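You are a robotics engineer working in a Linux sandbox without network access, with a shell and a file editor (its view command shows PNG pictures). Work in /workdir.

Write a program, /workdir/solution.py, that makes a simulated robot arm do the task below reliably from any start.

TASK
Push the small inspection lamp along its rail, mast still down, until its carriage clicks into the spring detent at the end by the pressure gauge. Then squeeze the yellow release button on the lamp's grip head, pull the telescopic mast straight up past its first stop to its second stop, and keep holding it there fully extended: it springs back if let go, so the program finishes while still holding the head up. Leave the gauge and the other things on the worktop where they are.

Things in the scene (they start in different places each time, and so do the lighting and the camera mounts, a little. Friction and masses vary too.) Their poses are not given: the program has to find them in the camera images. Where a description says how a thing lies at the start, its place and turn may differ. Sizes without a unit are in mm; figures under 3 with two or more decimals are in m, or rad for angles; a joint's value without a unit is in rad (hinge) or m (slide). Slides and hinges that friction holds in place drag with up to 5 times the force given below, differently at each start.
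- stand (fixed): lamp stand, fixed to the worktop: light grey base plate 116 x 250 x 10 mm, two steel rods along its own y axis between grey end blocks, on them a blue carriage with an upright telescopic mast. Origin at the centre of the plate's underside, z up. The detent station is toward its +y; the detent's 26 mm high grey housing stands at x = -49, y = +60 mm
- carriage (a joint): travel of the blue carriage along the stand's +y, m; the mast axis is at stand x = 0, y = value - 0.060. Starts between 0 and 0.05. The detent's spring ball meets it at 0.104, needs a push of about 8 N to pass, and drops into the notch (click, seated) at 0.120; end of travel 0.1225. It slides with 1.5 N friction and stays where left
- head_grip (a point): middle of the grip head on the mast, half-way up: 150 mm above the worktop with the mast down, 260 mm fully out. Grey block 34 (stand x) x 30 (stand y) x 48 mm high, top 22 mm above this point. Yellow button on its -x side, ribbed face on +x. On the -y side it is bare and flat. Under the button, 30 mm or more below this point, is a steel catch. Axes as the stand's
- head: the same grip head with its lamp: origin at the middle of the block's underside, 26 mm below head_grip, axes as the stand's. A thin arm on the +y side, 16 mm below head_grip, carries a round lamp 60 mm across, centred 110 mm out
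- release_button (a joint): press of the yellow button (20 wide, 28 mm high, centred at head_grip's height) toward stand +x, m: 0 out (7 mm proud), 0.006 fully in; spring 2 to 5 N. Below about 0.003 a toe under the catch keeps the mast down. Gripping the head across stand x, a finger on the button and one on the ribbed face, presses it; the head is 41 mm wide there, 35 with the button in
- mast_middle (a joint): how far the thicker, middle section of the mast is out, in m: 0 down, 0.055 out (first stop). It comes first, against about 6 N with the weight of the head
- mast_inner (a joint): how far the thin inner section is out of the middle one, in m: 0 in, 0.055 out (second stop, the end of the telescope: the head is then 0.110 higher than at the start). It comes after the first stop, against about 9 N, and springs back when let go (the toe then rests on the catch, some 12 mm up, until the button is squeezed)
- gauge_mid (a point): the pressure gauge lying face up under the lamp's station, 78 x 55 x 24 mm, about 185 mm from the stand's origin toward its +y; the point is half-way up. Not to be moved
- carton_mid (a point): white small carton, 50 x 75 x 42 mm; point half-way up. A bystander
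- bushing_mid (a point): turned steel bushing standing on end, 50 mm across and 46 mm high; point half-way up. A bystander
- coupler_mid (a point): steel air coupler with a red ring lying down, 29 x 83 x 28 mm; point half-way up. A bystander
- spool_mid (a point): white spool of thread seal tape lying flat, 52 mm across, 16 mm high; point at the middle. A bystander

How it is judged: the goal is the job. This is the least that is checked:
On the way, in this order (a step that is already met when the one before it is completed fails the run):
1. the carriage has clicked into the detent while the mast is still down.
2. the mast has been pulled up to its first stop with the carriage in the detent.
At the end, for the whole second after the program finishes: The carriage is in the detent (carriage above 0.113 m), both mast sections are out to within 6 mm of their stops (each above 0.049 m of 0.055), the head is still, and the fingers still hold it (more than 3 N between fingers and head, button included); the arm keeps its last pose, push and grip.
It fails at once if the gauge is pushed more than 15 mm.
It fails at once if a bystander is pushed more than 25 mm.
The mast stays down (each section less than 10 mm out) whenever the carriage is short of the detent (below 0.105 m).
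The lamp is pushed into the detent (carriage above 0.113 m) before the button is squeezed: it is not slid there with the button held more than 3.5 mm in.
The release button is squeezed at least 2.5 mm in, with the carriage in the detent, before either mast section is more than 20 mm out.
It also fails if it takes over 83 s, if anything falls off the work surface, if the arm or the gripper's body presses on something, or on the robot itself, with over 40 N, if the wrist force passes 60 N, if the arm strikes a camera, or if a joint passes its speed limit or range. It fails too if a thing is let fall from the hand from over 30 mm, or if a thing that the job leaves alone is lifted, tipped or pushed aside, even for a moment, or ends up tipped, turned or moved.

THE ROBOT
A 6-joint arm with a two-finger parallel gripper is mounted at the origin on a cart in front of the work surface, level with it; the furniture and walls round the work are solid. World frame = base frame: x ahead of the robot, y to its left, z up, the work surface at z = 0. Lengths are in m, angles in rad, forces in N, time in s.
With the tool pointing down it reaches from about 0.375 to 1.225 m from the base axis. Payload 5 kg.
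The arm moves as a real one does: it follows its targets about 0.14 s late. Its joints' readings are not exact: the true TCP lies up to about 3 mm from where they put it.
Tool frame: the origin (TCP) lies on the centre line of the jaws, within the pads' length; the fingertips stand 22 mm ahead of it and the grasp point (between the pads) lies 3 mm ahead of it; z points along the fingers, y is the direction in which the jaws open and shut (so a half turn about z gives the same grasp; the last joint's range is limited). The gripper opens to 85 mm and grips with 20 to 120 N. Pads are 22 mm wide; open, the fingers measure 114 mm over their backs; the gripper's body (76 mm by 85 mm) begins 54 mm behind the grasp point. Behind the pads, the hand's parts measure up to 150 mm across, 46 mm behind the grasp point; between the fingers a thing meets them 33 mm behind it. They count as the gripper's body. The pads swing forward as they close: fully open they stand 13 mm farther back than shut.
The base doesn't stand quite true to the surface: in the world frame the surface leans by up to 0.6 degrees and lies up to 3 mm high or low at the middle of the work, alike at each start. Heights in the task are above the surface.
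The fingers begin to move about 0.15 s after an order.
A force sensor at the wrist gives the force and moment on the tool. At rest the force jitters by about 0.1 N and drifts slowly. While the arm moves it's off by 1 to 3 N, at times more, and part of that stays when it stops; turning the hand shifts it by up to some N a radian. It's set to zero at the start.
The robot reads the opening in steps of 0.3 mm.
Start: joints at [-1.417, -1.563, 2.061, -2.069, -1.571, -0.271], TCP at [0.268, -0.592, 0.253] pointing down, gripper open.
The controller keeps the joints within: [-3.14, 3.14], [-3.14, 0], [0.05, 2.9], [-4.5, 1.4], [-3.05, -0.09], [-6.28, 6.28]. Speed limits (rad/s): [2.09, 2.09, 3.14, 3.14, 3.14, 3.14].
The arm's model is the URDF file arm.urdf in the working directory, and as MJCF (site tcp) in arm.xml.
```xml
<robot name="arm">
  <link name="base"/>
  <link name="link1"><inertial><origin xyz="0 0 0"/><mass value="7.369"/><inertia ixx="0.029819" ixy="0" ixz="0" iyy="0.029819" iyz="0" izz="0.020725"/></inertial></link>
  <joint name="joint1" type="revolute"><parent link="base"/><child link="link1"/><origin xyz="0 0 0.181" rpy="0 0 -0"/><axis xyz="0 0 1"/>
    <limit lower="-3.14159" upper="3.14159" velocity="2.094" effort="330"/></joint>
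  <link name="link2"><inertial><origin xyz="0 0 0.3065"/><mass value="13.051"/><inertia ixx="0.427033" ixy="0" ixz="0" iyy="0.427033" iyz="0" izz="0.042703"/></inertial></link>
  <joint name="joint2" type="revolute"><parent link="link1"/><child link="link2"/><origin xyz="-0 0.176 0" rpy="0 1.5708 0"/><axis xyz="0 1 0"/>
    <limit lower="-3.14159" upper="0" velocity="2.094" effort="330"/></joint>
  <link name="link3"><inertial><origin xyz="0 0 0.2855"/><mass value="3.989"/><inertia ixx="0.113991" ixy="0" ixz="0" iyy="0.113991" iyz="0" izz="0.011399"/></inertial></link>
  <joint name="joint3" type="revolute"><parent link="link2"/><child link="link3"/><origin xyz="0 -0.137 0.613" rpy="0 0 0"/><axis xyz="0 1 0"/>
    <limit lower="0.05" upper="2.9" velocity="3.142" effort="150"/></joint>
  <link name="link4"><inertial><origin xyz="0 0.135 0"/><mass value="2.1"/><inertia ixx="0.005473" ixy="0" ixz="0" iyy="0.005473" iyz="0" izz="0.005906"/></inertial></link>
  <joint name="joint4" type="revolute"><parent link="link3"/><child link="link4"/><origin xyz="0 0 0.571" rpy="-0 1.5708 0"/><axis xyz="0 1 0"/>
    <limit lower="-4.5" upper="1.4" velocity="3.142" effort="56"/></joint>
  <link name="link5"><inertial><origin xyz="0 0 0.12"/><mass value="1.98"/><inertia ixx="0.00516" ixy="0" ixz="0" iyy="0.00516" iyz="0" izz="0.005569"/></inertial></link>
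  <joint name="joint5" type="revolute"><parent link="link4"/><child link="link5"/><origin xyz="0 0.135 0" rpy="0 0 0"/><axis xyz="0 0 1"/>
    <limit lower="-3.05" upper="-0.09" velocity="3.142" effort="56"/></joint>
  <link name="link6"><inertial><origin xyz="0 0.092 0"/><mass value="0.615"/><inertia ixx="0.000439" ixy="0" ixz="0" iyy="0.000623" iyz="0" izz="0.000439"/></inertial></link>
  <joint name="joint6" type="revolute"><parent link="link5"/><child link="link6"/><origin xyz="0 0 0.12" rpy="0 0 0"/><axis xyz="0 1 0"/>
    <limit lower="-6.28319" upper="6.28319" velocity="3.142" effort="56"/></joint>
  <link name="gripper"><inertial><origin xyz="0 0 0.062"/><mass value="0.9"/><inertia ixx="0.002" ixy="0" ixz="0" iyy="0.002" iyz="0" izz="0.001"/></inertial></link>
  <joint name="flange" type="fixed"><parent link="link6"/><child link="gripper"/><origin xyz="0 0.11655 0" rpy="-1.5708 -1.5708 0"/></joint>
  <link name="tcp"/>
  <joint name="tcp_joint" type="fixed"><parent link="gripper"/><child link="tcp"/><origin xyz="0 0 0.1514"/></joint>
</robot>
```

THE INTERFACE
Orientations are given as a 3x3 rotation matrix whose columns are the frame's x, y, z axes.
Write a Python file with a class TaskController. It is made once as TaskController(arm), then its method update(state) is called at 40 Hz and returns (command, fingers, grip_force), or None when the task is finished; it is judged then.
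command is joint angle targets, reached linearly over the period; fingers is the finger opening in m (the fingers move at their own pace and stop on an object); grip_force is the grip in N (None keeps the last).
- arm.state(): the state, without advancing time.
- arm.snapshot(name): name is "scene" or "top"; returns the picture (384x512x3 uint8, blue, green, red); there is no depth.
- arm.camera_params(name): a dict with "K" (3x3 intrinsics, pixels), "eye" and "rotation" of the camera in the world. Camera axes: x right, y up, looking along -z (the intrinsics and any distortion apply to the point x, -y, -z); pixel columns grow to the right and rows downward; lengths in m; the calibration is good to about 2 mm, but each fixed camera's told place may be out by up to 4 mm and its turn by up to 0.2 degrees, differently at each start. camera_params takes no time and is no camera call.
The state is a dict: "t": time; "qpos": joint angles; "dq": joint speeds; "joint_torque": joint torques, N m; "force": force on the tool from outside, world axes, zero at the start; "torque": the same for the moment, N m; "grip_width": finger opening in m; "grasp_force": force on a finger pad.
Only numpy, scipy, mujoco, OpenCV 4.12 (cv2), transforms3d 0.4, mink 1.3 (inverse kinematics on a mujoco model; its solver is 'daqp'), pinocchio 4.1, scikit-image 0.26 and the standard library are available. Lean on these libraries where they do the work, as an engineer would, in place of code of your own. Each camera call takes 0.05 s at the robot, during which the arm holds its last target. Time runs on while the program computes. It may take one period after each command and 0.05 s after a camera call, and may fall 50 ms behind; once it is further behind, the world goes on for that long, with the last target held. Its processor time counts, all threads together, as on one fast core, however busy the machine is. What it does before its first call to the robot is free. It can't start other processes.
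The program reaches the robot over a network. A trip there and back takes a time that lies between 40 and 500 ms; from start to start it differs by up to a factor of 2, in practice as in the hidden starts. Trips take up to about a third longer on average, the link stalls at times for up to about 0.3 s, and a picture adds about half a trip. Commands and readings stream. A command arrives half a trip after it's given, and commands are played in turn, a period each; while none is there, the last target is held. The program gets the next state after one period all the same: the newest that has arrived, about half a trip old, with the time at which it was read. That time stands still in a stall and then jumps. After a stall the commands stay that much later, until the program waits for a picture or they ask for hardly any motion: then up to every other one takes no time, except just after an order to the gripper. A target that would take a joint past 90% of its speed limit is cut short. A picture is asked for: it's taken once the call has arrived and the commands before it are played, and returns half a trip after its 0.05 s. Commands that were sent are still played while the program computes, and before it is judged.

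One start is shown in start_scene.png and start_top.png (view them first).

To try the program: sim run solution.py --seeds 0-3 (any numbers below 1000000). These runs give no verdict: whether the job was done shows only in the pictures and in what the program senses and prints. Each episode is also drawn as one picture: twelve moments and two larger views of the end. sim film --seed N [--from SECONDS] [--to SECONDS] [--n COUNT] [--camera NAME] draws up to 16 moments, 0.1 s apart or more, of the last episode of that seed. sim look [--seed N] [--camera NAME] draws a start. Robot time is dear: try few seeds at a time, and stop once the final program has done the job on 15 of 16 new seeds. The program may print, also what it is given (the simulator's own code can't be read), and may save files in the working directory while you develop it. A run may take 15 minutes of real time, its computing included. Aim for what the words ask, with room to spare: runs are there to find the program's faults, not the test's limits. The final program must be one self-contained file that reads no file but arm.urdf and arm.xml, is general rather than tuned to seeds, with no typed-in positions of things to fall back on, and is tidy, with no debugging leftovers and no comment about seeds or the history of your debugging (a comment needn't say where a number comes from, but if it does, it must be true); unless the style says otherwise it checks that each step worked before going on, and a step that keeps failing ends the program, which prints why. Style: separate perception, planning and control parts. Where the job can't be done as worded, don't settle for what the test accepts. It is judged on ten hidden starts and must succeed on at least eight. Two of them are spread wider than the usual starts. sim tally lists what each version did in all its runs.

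View /workdir/start_scene.png

View /workdir/start_top.png

```bash
cd /workdir; ls -la; cat arm.xml; sim --help; sim run --help; sim look --help; sim film --help; nproc
```

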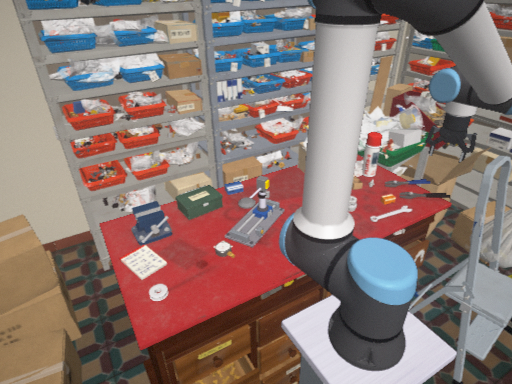

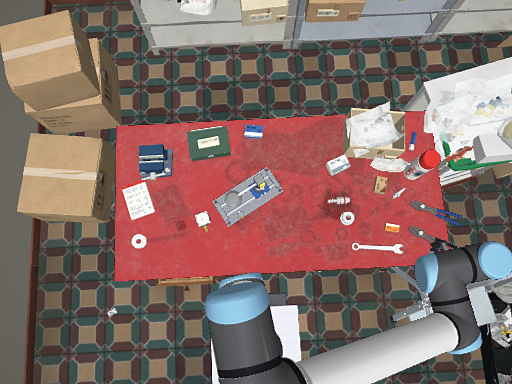

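```text
total 688
drwxr-xr-x  3 agent agent   4096 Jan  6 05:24 .
drwxr-xr-x 23 root  root    4096 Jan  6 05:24 ..
-rw-r--r--  1 agent agent   2861 Jan  1  1970 arm.urdf
-rw-r--r--  1 agent agent   1916 Jan  1  1970 arm.xml
drwxr-xr-x  2 agent agent   4096 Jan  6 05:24 pics
-rw-r--r--  1 agent agent 342036 Jan  1  1970 start_scene.png
-rw-r--r--  1 agent agent 338424 Jan  1  1970 start_top.png
<mujoco model="arm">
  <compiler angle="radian" eulerseq="XYZ"/>
  <worldbody>
    <body name="link1" pos="0 0 0.181" euler="0 0 -0">
      <joint name="joint1" axis="0 0 1" range="-3.14159 3.14159" armature="7.38"/>
      <inertial pos="0 0 0" mass="7.369" fullinertia="0.029819 0.029819 0.020725 0 0 0"/>
      <body name="link2" pos="-0 0.176 0" euler="0 1.5708 0">
        <joint name="joint2" axis="0 1 0" range="-3.14159 0" armature="7.38"/>
        <inertial pos="0 0 0.3065" mass="13.051" fullinertia="0.427033 0.427033 0.042703 0 0 0"/>
        <body name="link3" pos="0 -0.137 0.613" euler="0 0 0">
          <joint name="joint3" axis="0 1 0" range="0.05 2.9" armature="2.77"/>
          <inertial pos="0 0 0.2855" mass="3.989" fullinertia="0.113991 0.113991 0.011399 0 0 0"/>
          <body name="link4" pos="0 0 0.571" euler="-0 1.5708 0">
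            <joint name="joint4" axis="0 1 0" range="-4.5 1.4" armature="0.847"/>
            <inertial pos="0 0.135 0" mass="2.1" fullinertia="0.005473 0.005473 0.005906 0 0 0"/>
            <body name="link5" pos="0 0.135 0" euler="0 0 0">
              <joint name="joint5" axis="0 0 1" range="-3.05 -0.09" armature="0.839"/>
              <inertial pos="0 0 0.12" mass="1.98" fullinertia="0.00516 0.00516 0.005569 0 0 0"/>
              <body name="link6" pos="0 0 0.12" euler="0 0 0">
                <joint name="joint6" axis="0 1 0" range="-6.28319 6.28319" armature="0.833"/>
                <inertial pos="0 0.092 0" mass="0.615" fullinertia="0.000439 0.000623 0.000439 0 0 0"/>
                <body name="gripper" pos="0 0.11655 0" euler="-1.5708 -1.5708 0">
                  <inertial pos="0 0 0.062" mass="0.9" diaginertia="0.002 0.002 0.001"/>
                  <site name="tcp" pos="0 0 0.1514"/>
                </body>
              </body>
            </body>
          </body>
        </body>
      </body>
    </body>
  </worldbody>
</mujoco>usage: sim [-h] {run,look,film,tally} ...

positional arguments:
  {run,look,film,tally}

options:
  -h, --help            show this help message and exit
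usage: sim run [-h] [--seeds SEEDS] [--film] program

positional arguments:
  program

options:
  -h, --help     show this help message and exit
  --seeds SEEDS
  --film
usage: sim look [-h] [--seed SEED] [--camera CAMERA]

options:
  -h, --help       show this help message and exit
  --seed SEED
  --camera CAMERA
usage: sim film [-h] [--seed SEED] [--from START] [--to STOP] [--n N]
                [--camera CAMERA]

options:
  -h, --help       show this help message and exit
  --seed SEED
  --from START
  --to STOP
  --n N
  --camera CAMERA
4
```

```bash
cd /workdir; python -c "
import cv2
a=cv2.imread('start_scene.png');b=cv2.imread('start_top.png')
A=cv2.resize(a[165:265,200:300],None,fx=8,fy=8,interpolation=cv2.INTER_CUBIC);B=cv2.resize(b[150:250,190:290],None,fx=8,fy=8,interpolation=cv2.INTER_CUBIC)
cv2.imwrite('z.png',cv2.hconcat([A,B]))"; sim look --seed 1; sim look --seed 2 --camera top; ls pics; sim tally
```

View /workdir/z.png

```text
picture: /workdir/pics/look_1.png
picture: /workdir/pics/look_2.png
look_1.png
look_2.png
no runs yet
```

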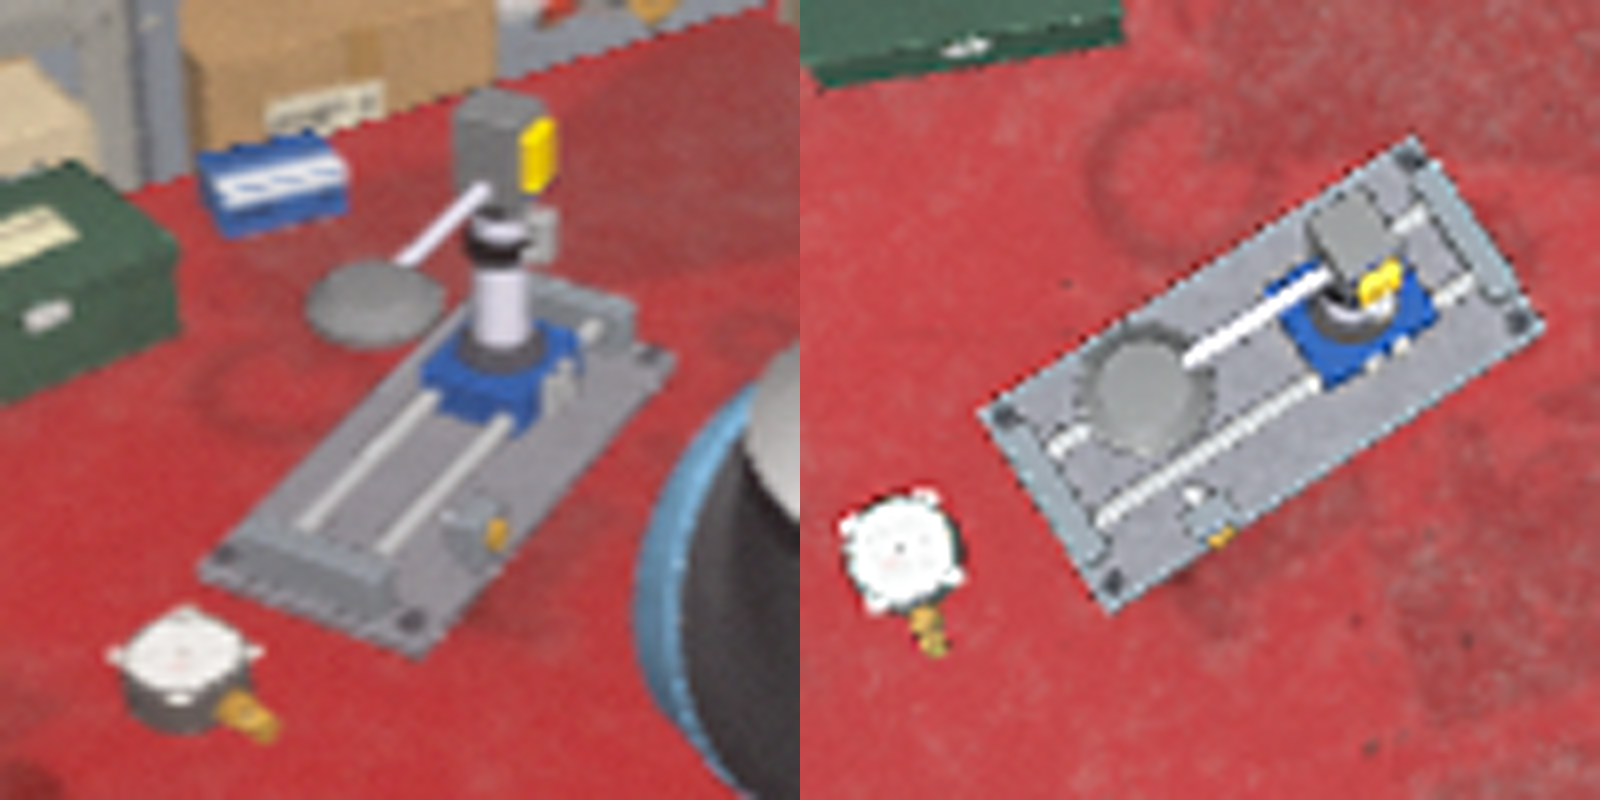

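View /workdir/pics/look_1.png

View /workdir/pics/look_2.png

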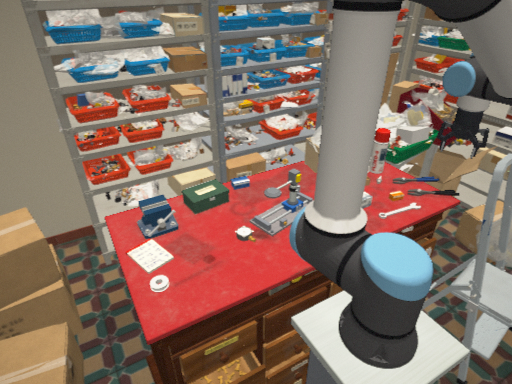

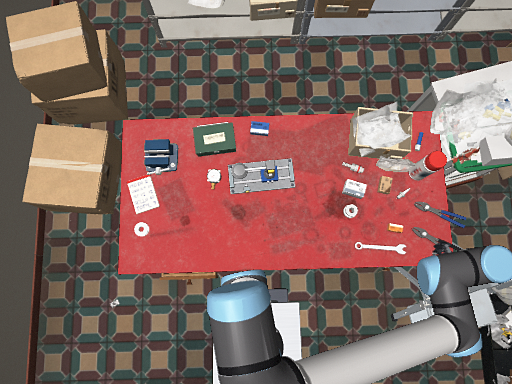

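```bash
cd /workdir; mkdir -p data; cat > grab.py <<'E'
import numpy as np, pickle, time, os
class TaskController:
    def __init__(s, arm): s.arm=arm
    def update(s, st):
        d={'st':st}
        for n in ('top','scene'):
            d[n]=s.arm.snapshot(n); d[n+'_p']=s.arm.camera_params(n)
        d['top2']=s.arm.snapshot('top')
        print(st, s.arm.state()['t'], d['top_p'], d['scene_p'])
        pickle.dump(d,open('data/g_%d.pkl'%time.time_ns(),'wb'))
        return None
E
time sim run grab.py --seeds 0-11 | cut -c1-400 | head -80; ls data pics
```

```text
seed 0: ran (2.58 s)
  peaks (forces smoothed over 0.04 s; joint_speed as a share of its limit): {'wrist_N': 0.04, 'joint_speed': 0.0}
  printed:
    {'t': 0.0, 'qpos': array([-1.41700286, -1.56330136,  2.06120531, -2.06879908, -1.57080086,
           -0.27100725]), 'dq': array([ 3.64245904e-04, -1.66292326e-04, -7.83095703e-04, -2.14862749e-04,
           -6.89590230e-04,  8.05431274e-05]), 'joint_torque': array([-1.65173040e-02, -4.19693132e+01, -4.15582830e+01, -4.12751448e+00,
           -2.17043242e-03,  1.69039581e-03]), 'force': array([0., 0., 0.]), 'torque': array([-4.41592719e-05, -6.21335064e-04,  3.75852042e-04]), 'grasp_force': 0.0, 'grip_width': 0.08544900000000001} 1.1667 {'K': array([[424.38945355,   0.        , 252.63920197],
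           [  0.        , 424.38945355, 191.61994214],
           [  0.        ,   0.        ,   1.        ]]), 'eye': array([0.28261657, 0.00593705, 1.58474965]), 'rotation': array([[ 0.00399521,  0.98205199, -0.1885681 ],
           [-0.99998793,  0.00338402, -0.00356307],
           [-0.002861  ,  0.18858006,  0.98205365]])} {'K': array([[348.09349692,   0.        , 258.96645443],
           [  0.        , 348.09349692, 193.32869684],
           [  0.        ,   0.        ,   1.        ]]), 'eye': array([-0.34328864,  0.51029221,  0.76992272]), 'rotation': array([[-0.53127182,  0.44777073, -0.71920208],
           [-0.84681184, -0.30640517,  0.43477071],
           [-0.02568964,  0.84001027,  0.54196199]])}
seed 1: ran (2.41 s)
  peaks (forces smoothed over 0.04 s; joint_speed as a share of its limit): {'wrist_N': 0.04, 'joint_speed': 0.0}
  printed:
    {'t': 0.0, 'qpos': array([-1.41699942, -1.5632982 ,  2.06120051, -2.0688025 , -1.57079989,
           -0.27099815]), 'dq': array([-1.72020856e-04,  2.11738339e-04, -6.68719248e-04,  7.56124953e-05,
            8.02672771e-04,  7.57188627e-04]), 'joint_torque': array([-1.56121545e-02, -4.19747866e+01, -4.15562171e+01, -4.12689461e+00,
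            2.44200813e-03,  3.90776461e-03]), 'force': array([0., 0., 0.]), 'torque': array([0.00720163, 0.00480081, 0.00271365]), 'grasp_force': 0.0, 'grip_width': 0.08544900000000001} 1.0083 {'K': array([[424.38945355,   0.        , 252.63920197],
           [  0.        , 424.38945355, 191.61994214],
           [  0.        ,   0.        ,   1.        ]]), 'eye': array([ 0.2848514 , -0.00549318,  1.58178263]), 'rotation': array([[-0.01910777,  0.98573832, -0.16719709],
           [-0.99981604, -0.01911702,  0.0015543 ],
           [-0.00166418,  0.16719603,  0.98592227]])} {'K': array([[348.09349692,   0.        , 258.96645443],
           [  0.        , 348.09349692, 193.32869684],
           [  0.        ,   0.        ,   1.        ]]), 'eye': array([-0.32795935,  0.52806884,  0.77452219]), 'rotation': array([[-0.50037486,  0.4654453 , -0.73005868],
           [-0.86578522, -0.27521882,  0.41793606],
           [-0.00639952,  0.84119871,  0.54068824]])}
seed 2: ran (2.99 s)
  peaks (forces smoothed over 0.04 s; joint_speed as a share of its limit): {'wrist_N': 0.04, 'joint_speed': 0.0}
  printed:
    {'t': 0.0, 'qpos': array([-1.41699479, -1.56329809,  2.06120272, -2.0687994 , -1.57080363,
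           -0.27099539]), 'dq': array([-0.00026873, -0.00027244,  0.00048664,  0.00038768,  0.00042691,
           -0.00048968]), 'joint_torque': array([-1.65023093e-02, -4.19784659e+01, -4.15584461e+01, -4.12759770e+00,
           -1.79168917e-03, -2.98589395e-03]), 'force': array([0., 0., 0.]), 'torque': array([-0.00011055,  0.00104624,  0.00078896]), 'grasp_force': 0.0, 'grip_width': 0.08544900000000001} 1.5167 {'K': array([[424.38945355,   0.        , 252.63920197],
           [  0.        , 424.38945355, 191.61994214],
           [  0.        ,   0.        ,   1.        ]]), 'eye': array([ 0.26950599, -0.01220069,  1.608461  ]), 'rotation': array([[-0.02869776,  0.98256509, -0.18369071],
           [-0.99950642, -0.03055643, -0.00729537],
           [-0.0127811 ,  0.18339068,  0.98295702]])} {'K': array([[348.09349692,   0.        , 258.96645443],
           [  0.        , 348.09349692, 193.32869684],
           [  0.        ,   0.        ,   1.        ]]), 'eye': array([-0.34725875,  0.50832545,  0.78050807]), 'rotation': array([[-5.07610773e-01,  4.69452548e-01, -7.22458033e-01],
           [-8.61586497e-01, -2.76684191e-01,  4.25575570e-01],
           [-1.05180797e-04,  8.38486830e-01,  5.44921852e-01]])}
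seed 3: ran (2.86 s)
  peaks (forces smoothed over 0.04 s; joint_speed as a share of its limit): {'wrist_N': 0.04, 'joint_speed': 0.0}
  printed:
    {'t': 0.0, 'qpos': array([-1.41699813, -1.56329871,  2.06119929, -2.06879979, -1.57079526,
           -0.27099996]), 'dq': array([-3.96437397e-04,  4.62500039e-04,  7.83630736e-05,  5.42053028e-04,
           -1.96173645e-04, -3.07564262e-04]), 'joint_torque': array([-1.99958181e-02, -4.19846475e+01, -4.15593864e+01, -4.12291486e+00,
            1.77982203e-04, -5.77789056e-04]), 'force': array([0., 0., 0.]), 'torque': array([-0.00566944,  0.00088799,  0.00432196]), 'grasp_force': 0.0, 'grip_width': 0.08544900000000001} 1.4 {'K': array([[424.38945355,   0.        , 252.63920197],
           [  0.        , 424.38945355, 191.61994214],
           [  0.        ,   0.        ,   1.        ]]), 'eye': array([ 0.28496504, -0.01272673,  1.60371811]), 'rotation': array([[-0.01242719,  0.98479123, -0.17329685],
           [-0.99986725, -0.01406495, -0.00822574],
           [-0.01053805,  0.17317163,  0.98483528]])} {'K': array([[348.09349692,   0.        , 258.96645443],
           [  0.        , 348.09349692, 193.32869684],
           [  0.        ,   0.        ,   1.        ]]), 'eye': array([-0.33833549,  0.51952832,  0.78464048]), 'rotation': array([[-0.48825371,  0.48038912, -0.72858397],
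           [-0.87250355, -0.2509131 ,  0.41926145],
           [ 0.01859738,  0.84039807,  0.54165047]])}
seed 4: ran (3.18 s)
  peaks (forces smoothed over 0.04 s; joint_speed as a share of its limit): {'wrist_N': 0.04, 'joint_speed': 0.0}
  printed:
    {'t': 0.0, 'qpos': array([-1.41699861, -1.56329806,  2.06120175, -2.06879703, -1.57079917,
           -0.2710002 ]), 'dq': array([-0.0001083 ,  0.00025867, -0.00022708, -0.00023826, -0.0004009 ,
            0.00026501]), 'joint_torque': array([-1.72302417e-02, -4.19817045e+01, -4.15594051e+01, -4.12594244e+00,
           -5.52456021e-03, -2.26332487e-03]), 'force': array([0., 0., 0.]), 'torque': array([ 0.00100572, -0.00188102,  0.00880226]), 'grasp_force': 0.0, 'grip_width': 0.08544900000000001} 1.6917 {'K': array([[424.38945355,   0.        , 252.63920197],
           [  0.        , 424.38945355, 191.61994214],
           [  0.        ,   0.        ,   1.        ]]), 'eye': array([ 0.28631232, -0.0059913 ,  1.57917316]), 'rotation': array([[-0.03063   ,  0.98111957, -0.19096121],
           [-0.99952272, -0.03083342,  0.00190673],
           [-0.00401725,  0.19092847,  0.98159573]])} {'K': array([[348.09349692,   0.        , 258.96645443],
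           [  0.        , 348.09349692, 193.32869684],
           [  0.        ,   0.        ,   1.        ]]), 'eye': array([-0.33210944,  0.53154704,  0.79417514]), 'rotation': array([[-0.5134205 ,  0.47581942, -0.71413953],
           [-0.85812272, -0.27984799,  0.43047706],
           [ 0.00497883,  0.8338351 ,  0.55199115]])}
seed 5: ran (3.23 s)
  peaks (forces smoothed over 0.04 s; joint_speed as a share of its limit): {'wrist_N': 0.04, 'joint_speed': 0.0}
  printed:
    {'t': 0.0, 'qpos': array([-1.41699787, -1.56330171,  2.06120086, -2.06880504, -1.57079852,
           -0.27100452]), 'dq': array([ 1.87180014e-04,  8.93465965e-04, -3.84574371e-04, -5.84260374e-04,
data:
g_1799213349438735139.pkl
g_1799213350147880196.pkl
g_1799213350407538922.pkl
g_1799213350698172750.pkl
g_1799213356793856990.pkl
g_1799213357206262075.pkl
g_1799213357607334032.pkl
g_1799213357753616076.pkl
g_1799213363746434003.pkl
g_1799213363958997715.pkl
g_1799213364154444354.pkl
g_1799213364977335153.pkl

pics:
look_1.png
look_2.png

real	0m20.861s
user	0m0.034s
sys	0m0.004s
```

```bash
cd /workdir; cat > view.py <<'E'
import pickle,glob,cv2,numpy as np
T=[];S=[]
for f in sorted(glob.glob('data/g_*')):
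    d=pickle.load(open(f,'rb'))
    T.append(cv2.resize(d['top'][110:270,170:370],None,fx=2.5,fy=2.5,interpolation=cv2.INTER_CUBIC))
    S.append(cv2.resize(d['scene'][140:300,170:370],None,fx=2.5,fy=2.5,interpolation=cv2.INTER_CUBIC))
    print(d['top_p'].keys(), np.std(d['top'].astype(float)-d['top2']))
for n,L in(('t',T),('s',S)):
    cv2.imwrite(n+'.png',cv2.vconcat([cv2.hconcat(L[i:i+4]) for i in(0,4,8)]))
E
python view.py
```

View /workdir/t.png

View /workdir/s.png

```text
dict_keys(['K', 'eye', 'rotation']) 1.7257507036493474
dict_keys(['K', 'eye', 'rotation']) 1.6831843388697993
dict_keys(['K', 'eye', 'rotation']) 1.7194036030788051
dict_keys(['K', 'eye', 'rotation']) 1.7065787839576638
dict_keys(['K', 'eye', 'rotation']) 1.7293205073498505
dict_keys(['K', 'eye', 'rotation']) 1.7596749935501785
dict_keys(['K', 'eye', 'rotation']) 1.7440915071442384
dict_keys(['K', 'eye', 'rotation']) 1.7443922105906866
dict_keys(['K', 'eye', 'rotation']) 1.749392933846629
dict_keys(['K', 'eye', 'rotation']) 1.7278459493027087
dict_keys(['K', 'eye', 'rotation']) 1.6410814709896977
dict_keys(['K', 'eye', 'rotation']) 1.729100186551023
```

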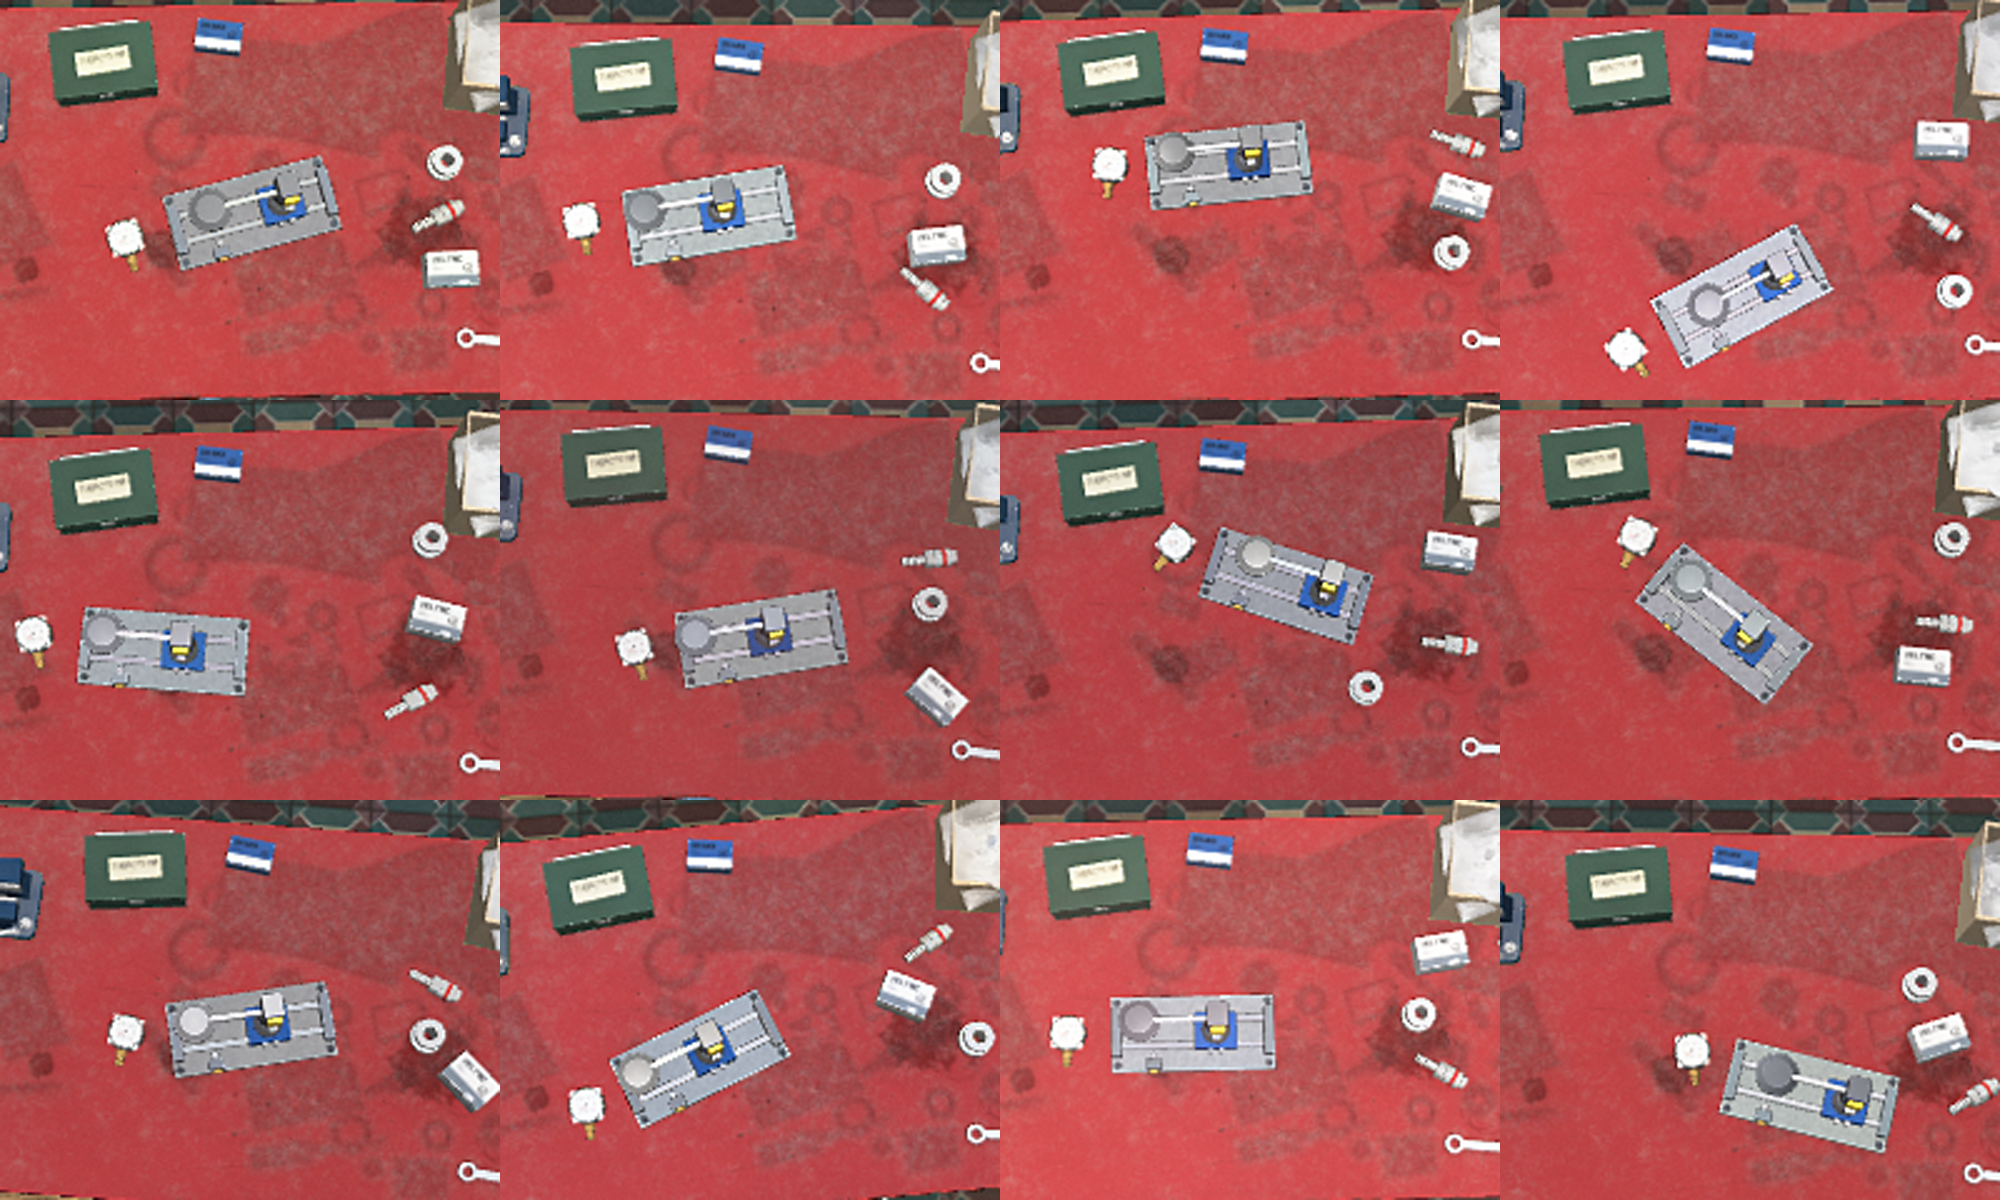

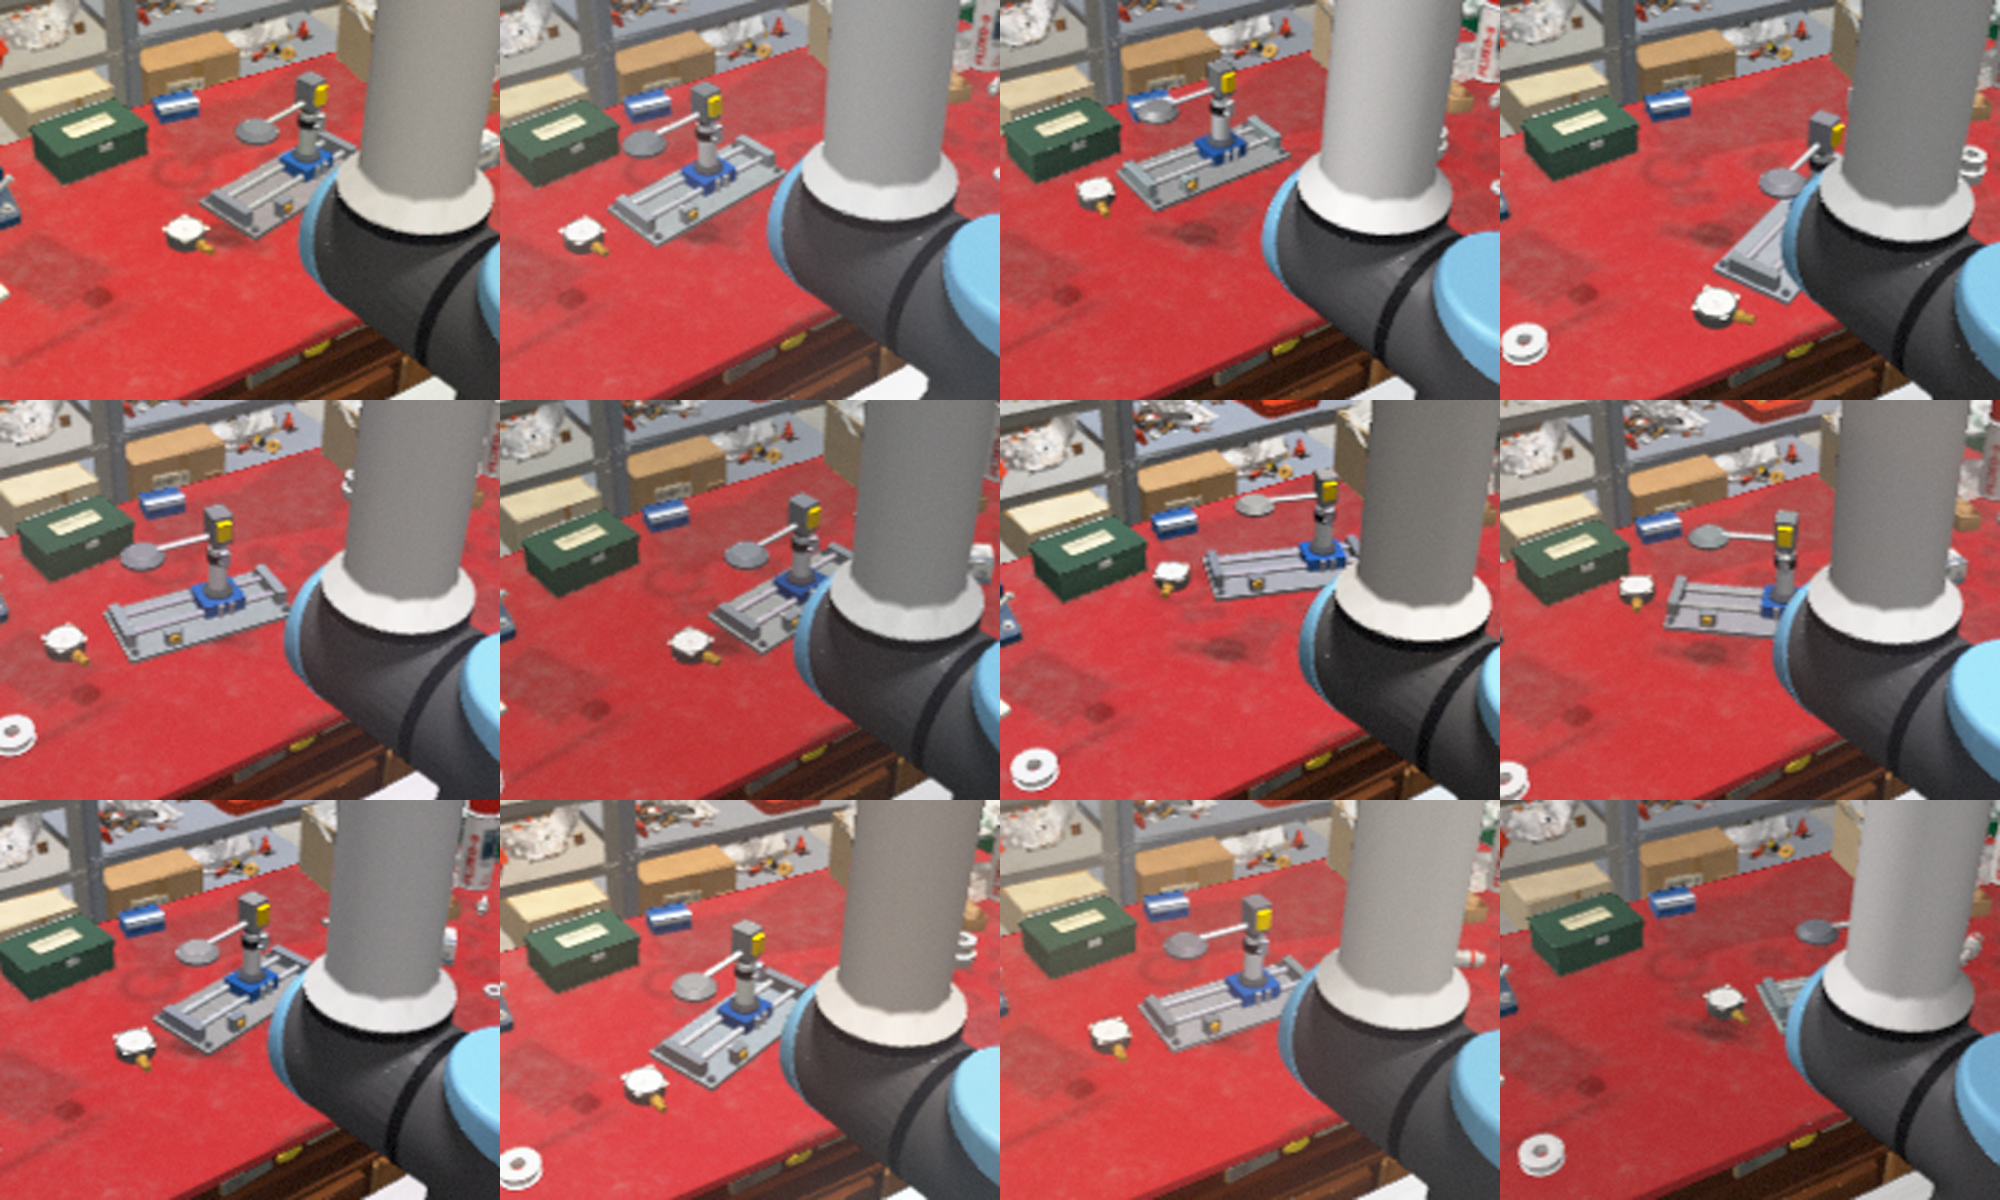

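```bash
cd /workdir; cat > p_head.py <<'E'
"""Push the inspection lamp into its detent, then pull its mast out and hold it.

Perception  finds the lamp stand in the top camera's picture.
Planning    turns the stand's pose into tool poses, paths and joint targets.
Control     plays the paths and feels for the stops with the wrist's force sensor.
"""
from collections import deque
from dataclasses import dataclass

import cv2
import mink
import mujoco
import numpy as np
from scipy.ndimage import map_coordinates
from scipy.optimize import least_squares
from scipy.spatial.transform import Rotation

PERIOD = 0.025
X, Y, Z = np.eye(3)

# The lamp, in the stand's frame (m).
PLATE_HALF = np.array([0.058, 0.125])
PLATE_TOP = 0.010
MAST_Y_AT_ZERO = -0.060
CARRIAGE_START_MAX = 0.050
CARRIAGE_BALL = 0.104
CARRIAGE_SEATED = 0.120
CARRIAGE_END = 0.1225
GRIP_HEIGHT = 0.150
HEAD_TOP = 0.172
HEAD_HALF_X = 0.017
HEAD_HALF_Y = 0.015
HEAD_SQUEEZED = 0.035
BUTTON_X = -0.021
MAST_STROKE = 0.110

# The hand (m).
PAD_HALF_WIDTH = 0.011
GRASP_AHEAD = 0.003
FINGERTIP_AHEAD = 0.022
OPEN = 0.085


class StepFailed(Exception):
    """A step did not do what it should; the message says why."""


# ---------------------------------------------------------------- perception

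@dataclass
class Stand:
    """The stand's pose in the world and the carriage's travel along it."""
    origin: np.ndarray
    yaw: float
    carriage: float = 0.0

    @property
    def axes(self):
        return Rotation.from_euler("z", self.yaw).as_matrix()

    def to_world(self, points):
        return np.asarray(points) @ self.axes.T + self.origin

    def to_local(self, points):
        return (np.asarray(points) - self.origin) @ self.axes


class View:
    """One picture as colour maps that can be read at points of the world."""

    def __init__(self, picture, params):
        self.K, self.eye, self.rotation = (np.asarray(params[k]) for k in ("K", "eye", "rotation"))
        b, g, r = cv2.split(picture.astype(np.float32))
        self.red = r - g
        total = b + g + r + 30
        self.is_red = ((r - np.maximum(g, b)) / total > 0.11) & (g - b < 0.12 * total)
        self.is_blue = (b - np.maximum(r, g)) / total > 0.13
        self.is_yellow = ((g - b) / total > 0.20) & (g > 0.70 * r) & (r > 0.85 * g)

    def read(self, colour_map, points):
        rays = (points - self.eye) @ self.rotation * [1, -1, -1]
        pixels = (rays / rays[..., 2:]) @ self.K.T
        return map_coordinates(colour_map.astype(np.float32), [pixels[..., 1], pixels[..., 0]], order=1)


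def level_grid(xs, ys, height):
    """Points of a level plane; the first index runs along xs, the second along ys."""
    return np.stack(np.broadcast_arrays(xs[:, None], ys[None, :], height), axis=-1)


def search_plate(view):
    """Rough pose of the plate: a rectangle of its size with red all round and blue on its middle."""
    cell, border = 0.005, 0.015
    grid = level_grid(np.arange(0.15, 1.25, cell), np.arange(-0.8, 0.8, cell), PLATE_TOP)
    red, blue = view.read(view.is_red, grid), view.read(view.is_blue, grid)
    span = np.arange(-32, 33) * cell
    best_score, best = -np.inf, None
    for yaw in np.radians(np.arange(-90, 90, 4)):
        local = np.abs(Stand(np.zeros(3), yaw).to_local(level_grid(span, span, 0.0)))[..., :2]
        outside = (local - PLATE_HALF).max(axis=-1)
        plate, ring = outside < 0, (outside > 0) & (outside < border)
        rail = (local < [0.04, 0.10]).all(axis=-1)
        contrast = cv2.filter2D(red, -1, ring / ring.sum() - plate / plate.sum())
        blue_area = cv2.filter2D(blue, -1, rail * cell ** 2)
        score = np.where(blue_area > 3e-4, contrast, -1.0)
        peak = np.unravel_index(score.argmax(), score.shape)
        if score[peak] > best_score:
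            best_score, best = score[peak], Stand(grid[peak] * [1, 1, 0], yaw)
    if best_score < 0.5:
        raise StepFailed("no lamp stand in the top picture")
    return best


def plate_edge_points(view, stand):
    """Points on the plate's outline, with the outward normal (stand axes) of the side each is on."""
    offsets = np.linspace(-0.014, 0.014, 57)
    points, normals = [], []
    for normal in (X, -X, Y, -Y):
        along = np.cross(Z, normal)
        half, length = np.abs(normal[:2]) @ PLATE_HALF, np.abs(along[:2]) @ PLATE_HALF
        side_in_view = stand.to_local(view.eye) @ normal > half
        middle = half * normal + Z * (0.0 if side_in_view else PLATE_TOP)
        for place in np.arange(0.008 - length, length - 0.007, 0.003):
            line = stand.to_world(middle + place * along + offsets[:, None] * normal)
            profile = view.read(view.red, line)
            inner, outer = profile[:10].mean(), profile[-10:].mean()
            if outer - inner > 30:
                share = np.clip((profile - inner) / (outer - inner), -0.2, 1.2).mean()
                points.append(line[-1] + share * (line[0] - line[-1]))
                normals.append(normal)
    return np.array(points), np.array(normals)


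def refine_plate(view, stand):
    """Fit the plate's outline to the edges in the picture, to a fraction of a pixel."""
    for _ in range(3):
        points, normals = plate_edge_points(view, stand)
        if len(points) < 100:
            raise StepFailed("too little of the stand's outline is in view")

        def misfit(p):
            local = Stand(np.array([p[0], p[1], 0.0]), p[2]).to_local(points)
            return (local * normals).sum(axis=1) - np.abs(normals[:, :2]) @ PLATE_HALF - p[3]

        fit = least_squares(misfit, [*stand.origin[:2], stand.yaw, 0.0], loss="cauchy", f_scale=0.001)
        stand = Stand(np.array([*fit.x[:2], 0.0]), fit.x[2])
    if np.median(np.abs(fit.fun)) > 0.0015 or abs(fit.x[3]) > 0.004:
        raise StepFailed("the outline in the picture does not match the stand's plate")
    return stand


def find_button(view, stand):
    """Amount of yellow (m^2) where this pose puts the button, and the carriage travel that implies."""
    cell = 0.001
    travel = np.arange(-0.02, CARRIAGE_START_MAX + 0.03, cell)
    grid = level_grid(BUTTON_X + np.arange(-0.011, 0.011, cell), MAST_Y_AT_ZERO + travel, GRIP_HEIGHT)
    yellow = view.read(view.is_yellow, stand.to_world(grid)).sum(axis=0)
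    return yellow.sum() * cell ** 2, yellow @ travel / max(yellow.sum(), 1e-9)


def locate_stand(picture, params):
    """The stand's pose and carriage travel; the button tells the plate's two ends apart."""
    view = View(picture, params)
    plate = refine_plate(view, search_plate(view))
    options = [Stand(plate.origin, plate.yaw + turn) for turn in (0.0, np.pi)]
    areas, travels = zip(*(find_button(view, option) for option in options))
    best = int(np.argmax(areas))
    if areas[best] < max(3e-5, 2 * areas[1 - best]):
        raise StepFailed("the yellow button is not clearly in view")
    return Stand(plate.origin, options[best].yaw, float(np.clip(travels[best], 0.0, None)))
E
cat > tp.py <<'E'
import pickle,glob,time
from p_head import *
T=[]
for f in sorted(glob.glob('data/g_*')):
    d=pickle.load(open(f,'rb')); t=time.process_time()
    s=locate_stand(d['top'],d['top_p']); t=time.process_time()-t; s2=locate_stand(d['top2'],d['top_p'])
    v=View(d['top'],d['top_p'])
    p,n=plate_edge_points(v,s); e=(s.to_local(p)*n).sum(1)-np.abs(n[:,:2])@PLATE_HALF
    print(s.origin.round(4),round(np.degrees(s.yaw),2),round(s.carriage,4),'| d',((s2.origin-s.origin)*1e3).round(2),round(np.degrees(s2.yaw-s.yaw),2),'t %.2f'%t,len(p),'e %.2f %.2f'%(np.median(e)*1e3,np.std(e)*1e3),np.round(find_button(v,s)[0]*1e6),np.round(find_button(v,Stand(s.origin,s.yaw+np.pi))[0]*1e6))
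    row=[]
    for h in (0.01,0.172):
        g=s.to_world(level_grid(np.arange(-.08,.08,.001),np.arange(-.15,.15,.001),h))
        im=np.dstack([v.read(d['top'][...,c],g) for c in range(3)]).astype(np.uint8).copy()
        if h<.1: cv2.rectangle(im,(25,22),(275,138),(0,255,0))
        else:
            c=int(round(150+(s.carriage-.06)*1e3)); cv2.rectangle(im,(c-15,63),(c+15,97),(0,255,0))
        row.append(im)
    T.append(cv2.hconcat(row))
cv2.imwrite('t.png',cv2.vconcat([cv2.hconcat(T[i:i+3]) for i in range(0,12,3)]))
E
python tp.py
```

View /workdir/t.png

```text
[ 0.5393 -0.0745  0.    ] 13.81 0.0138 | d [-0.01 -0.02  0.  ] -0.0 t 0.49 226 e -0.27 0.97 190.0 0.0
[0.5698 0.0099 0.    ] 9.86 0.04 | d [0.   0.02 0.  ] 0.01 t 0.50 226 e 0.15 0.87 229.0 0.0
[ 0.6305 -0.0341  0.    ] 4.14 0.0294 | d [-0.02  0.    0.  ] -0.01 t 0.49 226 e 0.03 0.86 242.0 0.0
[ 0.4272 -0.0489  0.    ] 27.33 0.0026 | d [ 0.01 -0.    0.  ] -0.0 t 0.48 226 e 0.45 0.94 83.0 0.0
[0.524 0.059 0.   ] -6.31 0.0286 | d [ 0.01 -0.01  0.  ] -0.0 t 0.50 226 e 0.10 0.68 211.0 0.0
[ 0.5119 -0.0911  0.    ] 10.52 0.049 | d [-0.02  0.07  0.  ] 0.01 t 0.48 226 e 0.15 1.21 134.0 0.0
[ 0.6057 -0.1261  0.    ] -20.01 0.0029 | d [0.02 0.02 0.  ] -0.01 t 0.47 226 e -0.43 1.32 188.0 0.0
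[ 0.5319 -0.0497  0.    ] -39.65 0.0153 | d [-0.01 -0.02  0.  ] 0.0 t 0.46 226 e 0.03 0.92 152.0 0.0
[ 0.5444 -0.0542  0.    ] 12.45 0.0334 | d [ 0.01 -0.03  0.  ] 0.01 t 0.47 226 e 0.17 0.90 173.0 0.0
[0.5001 0.0065 0.    ] 20.82 0.0414 | d [-0.01  0.01  0.  ] 0.01 t 0.45 226 e 0.06 0.84 133.0 0.0
[0.5271 0.0016 0.    ] -0.36 0.0258 | d [-0.   -0.02  0.  ] 0.0 t 0.46 226 e 0.17 0.58 87.0 0.0
[ 0.4537 -0.1526  0.    ] -13.09 0.0085 | d [ 0.02 -0.01  0.  ] 0.01 t 0.46 226 e 0.20 0.77 194.0 0.0
```

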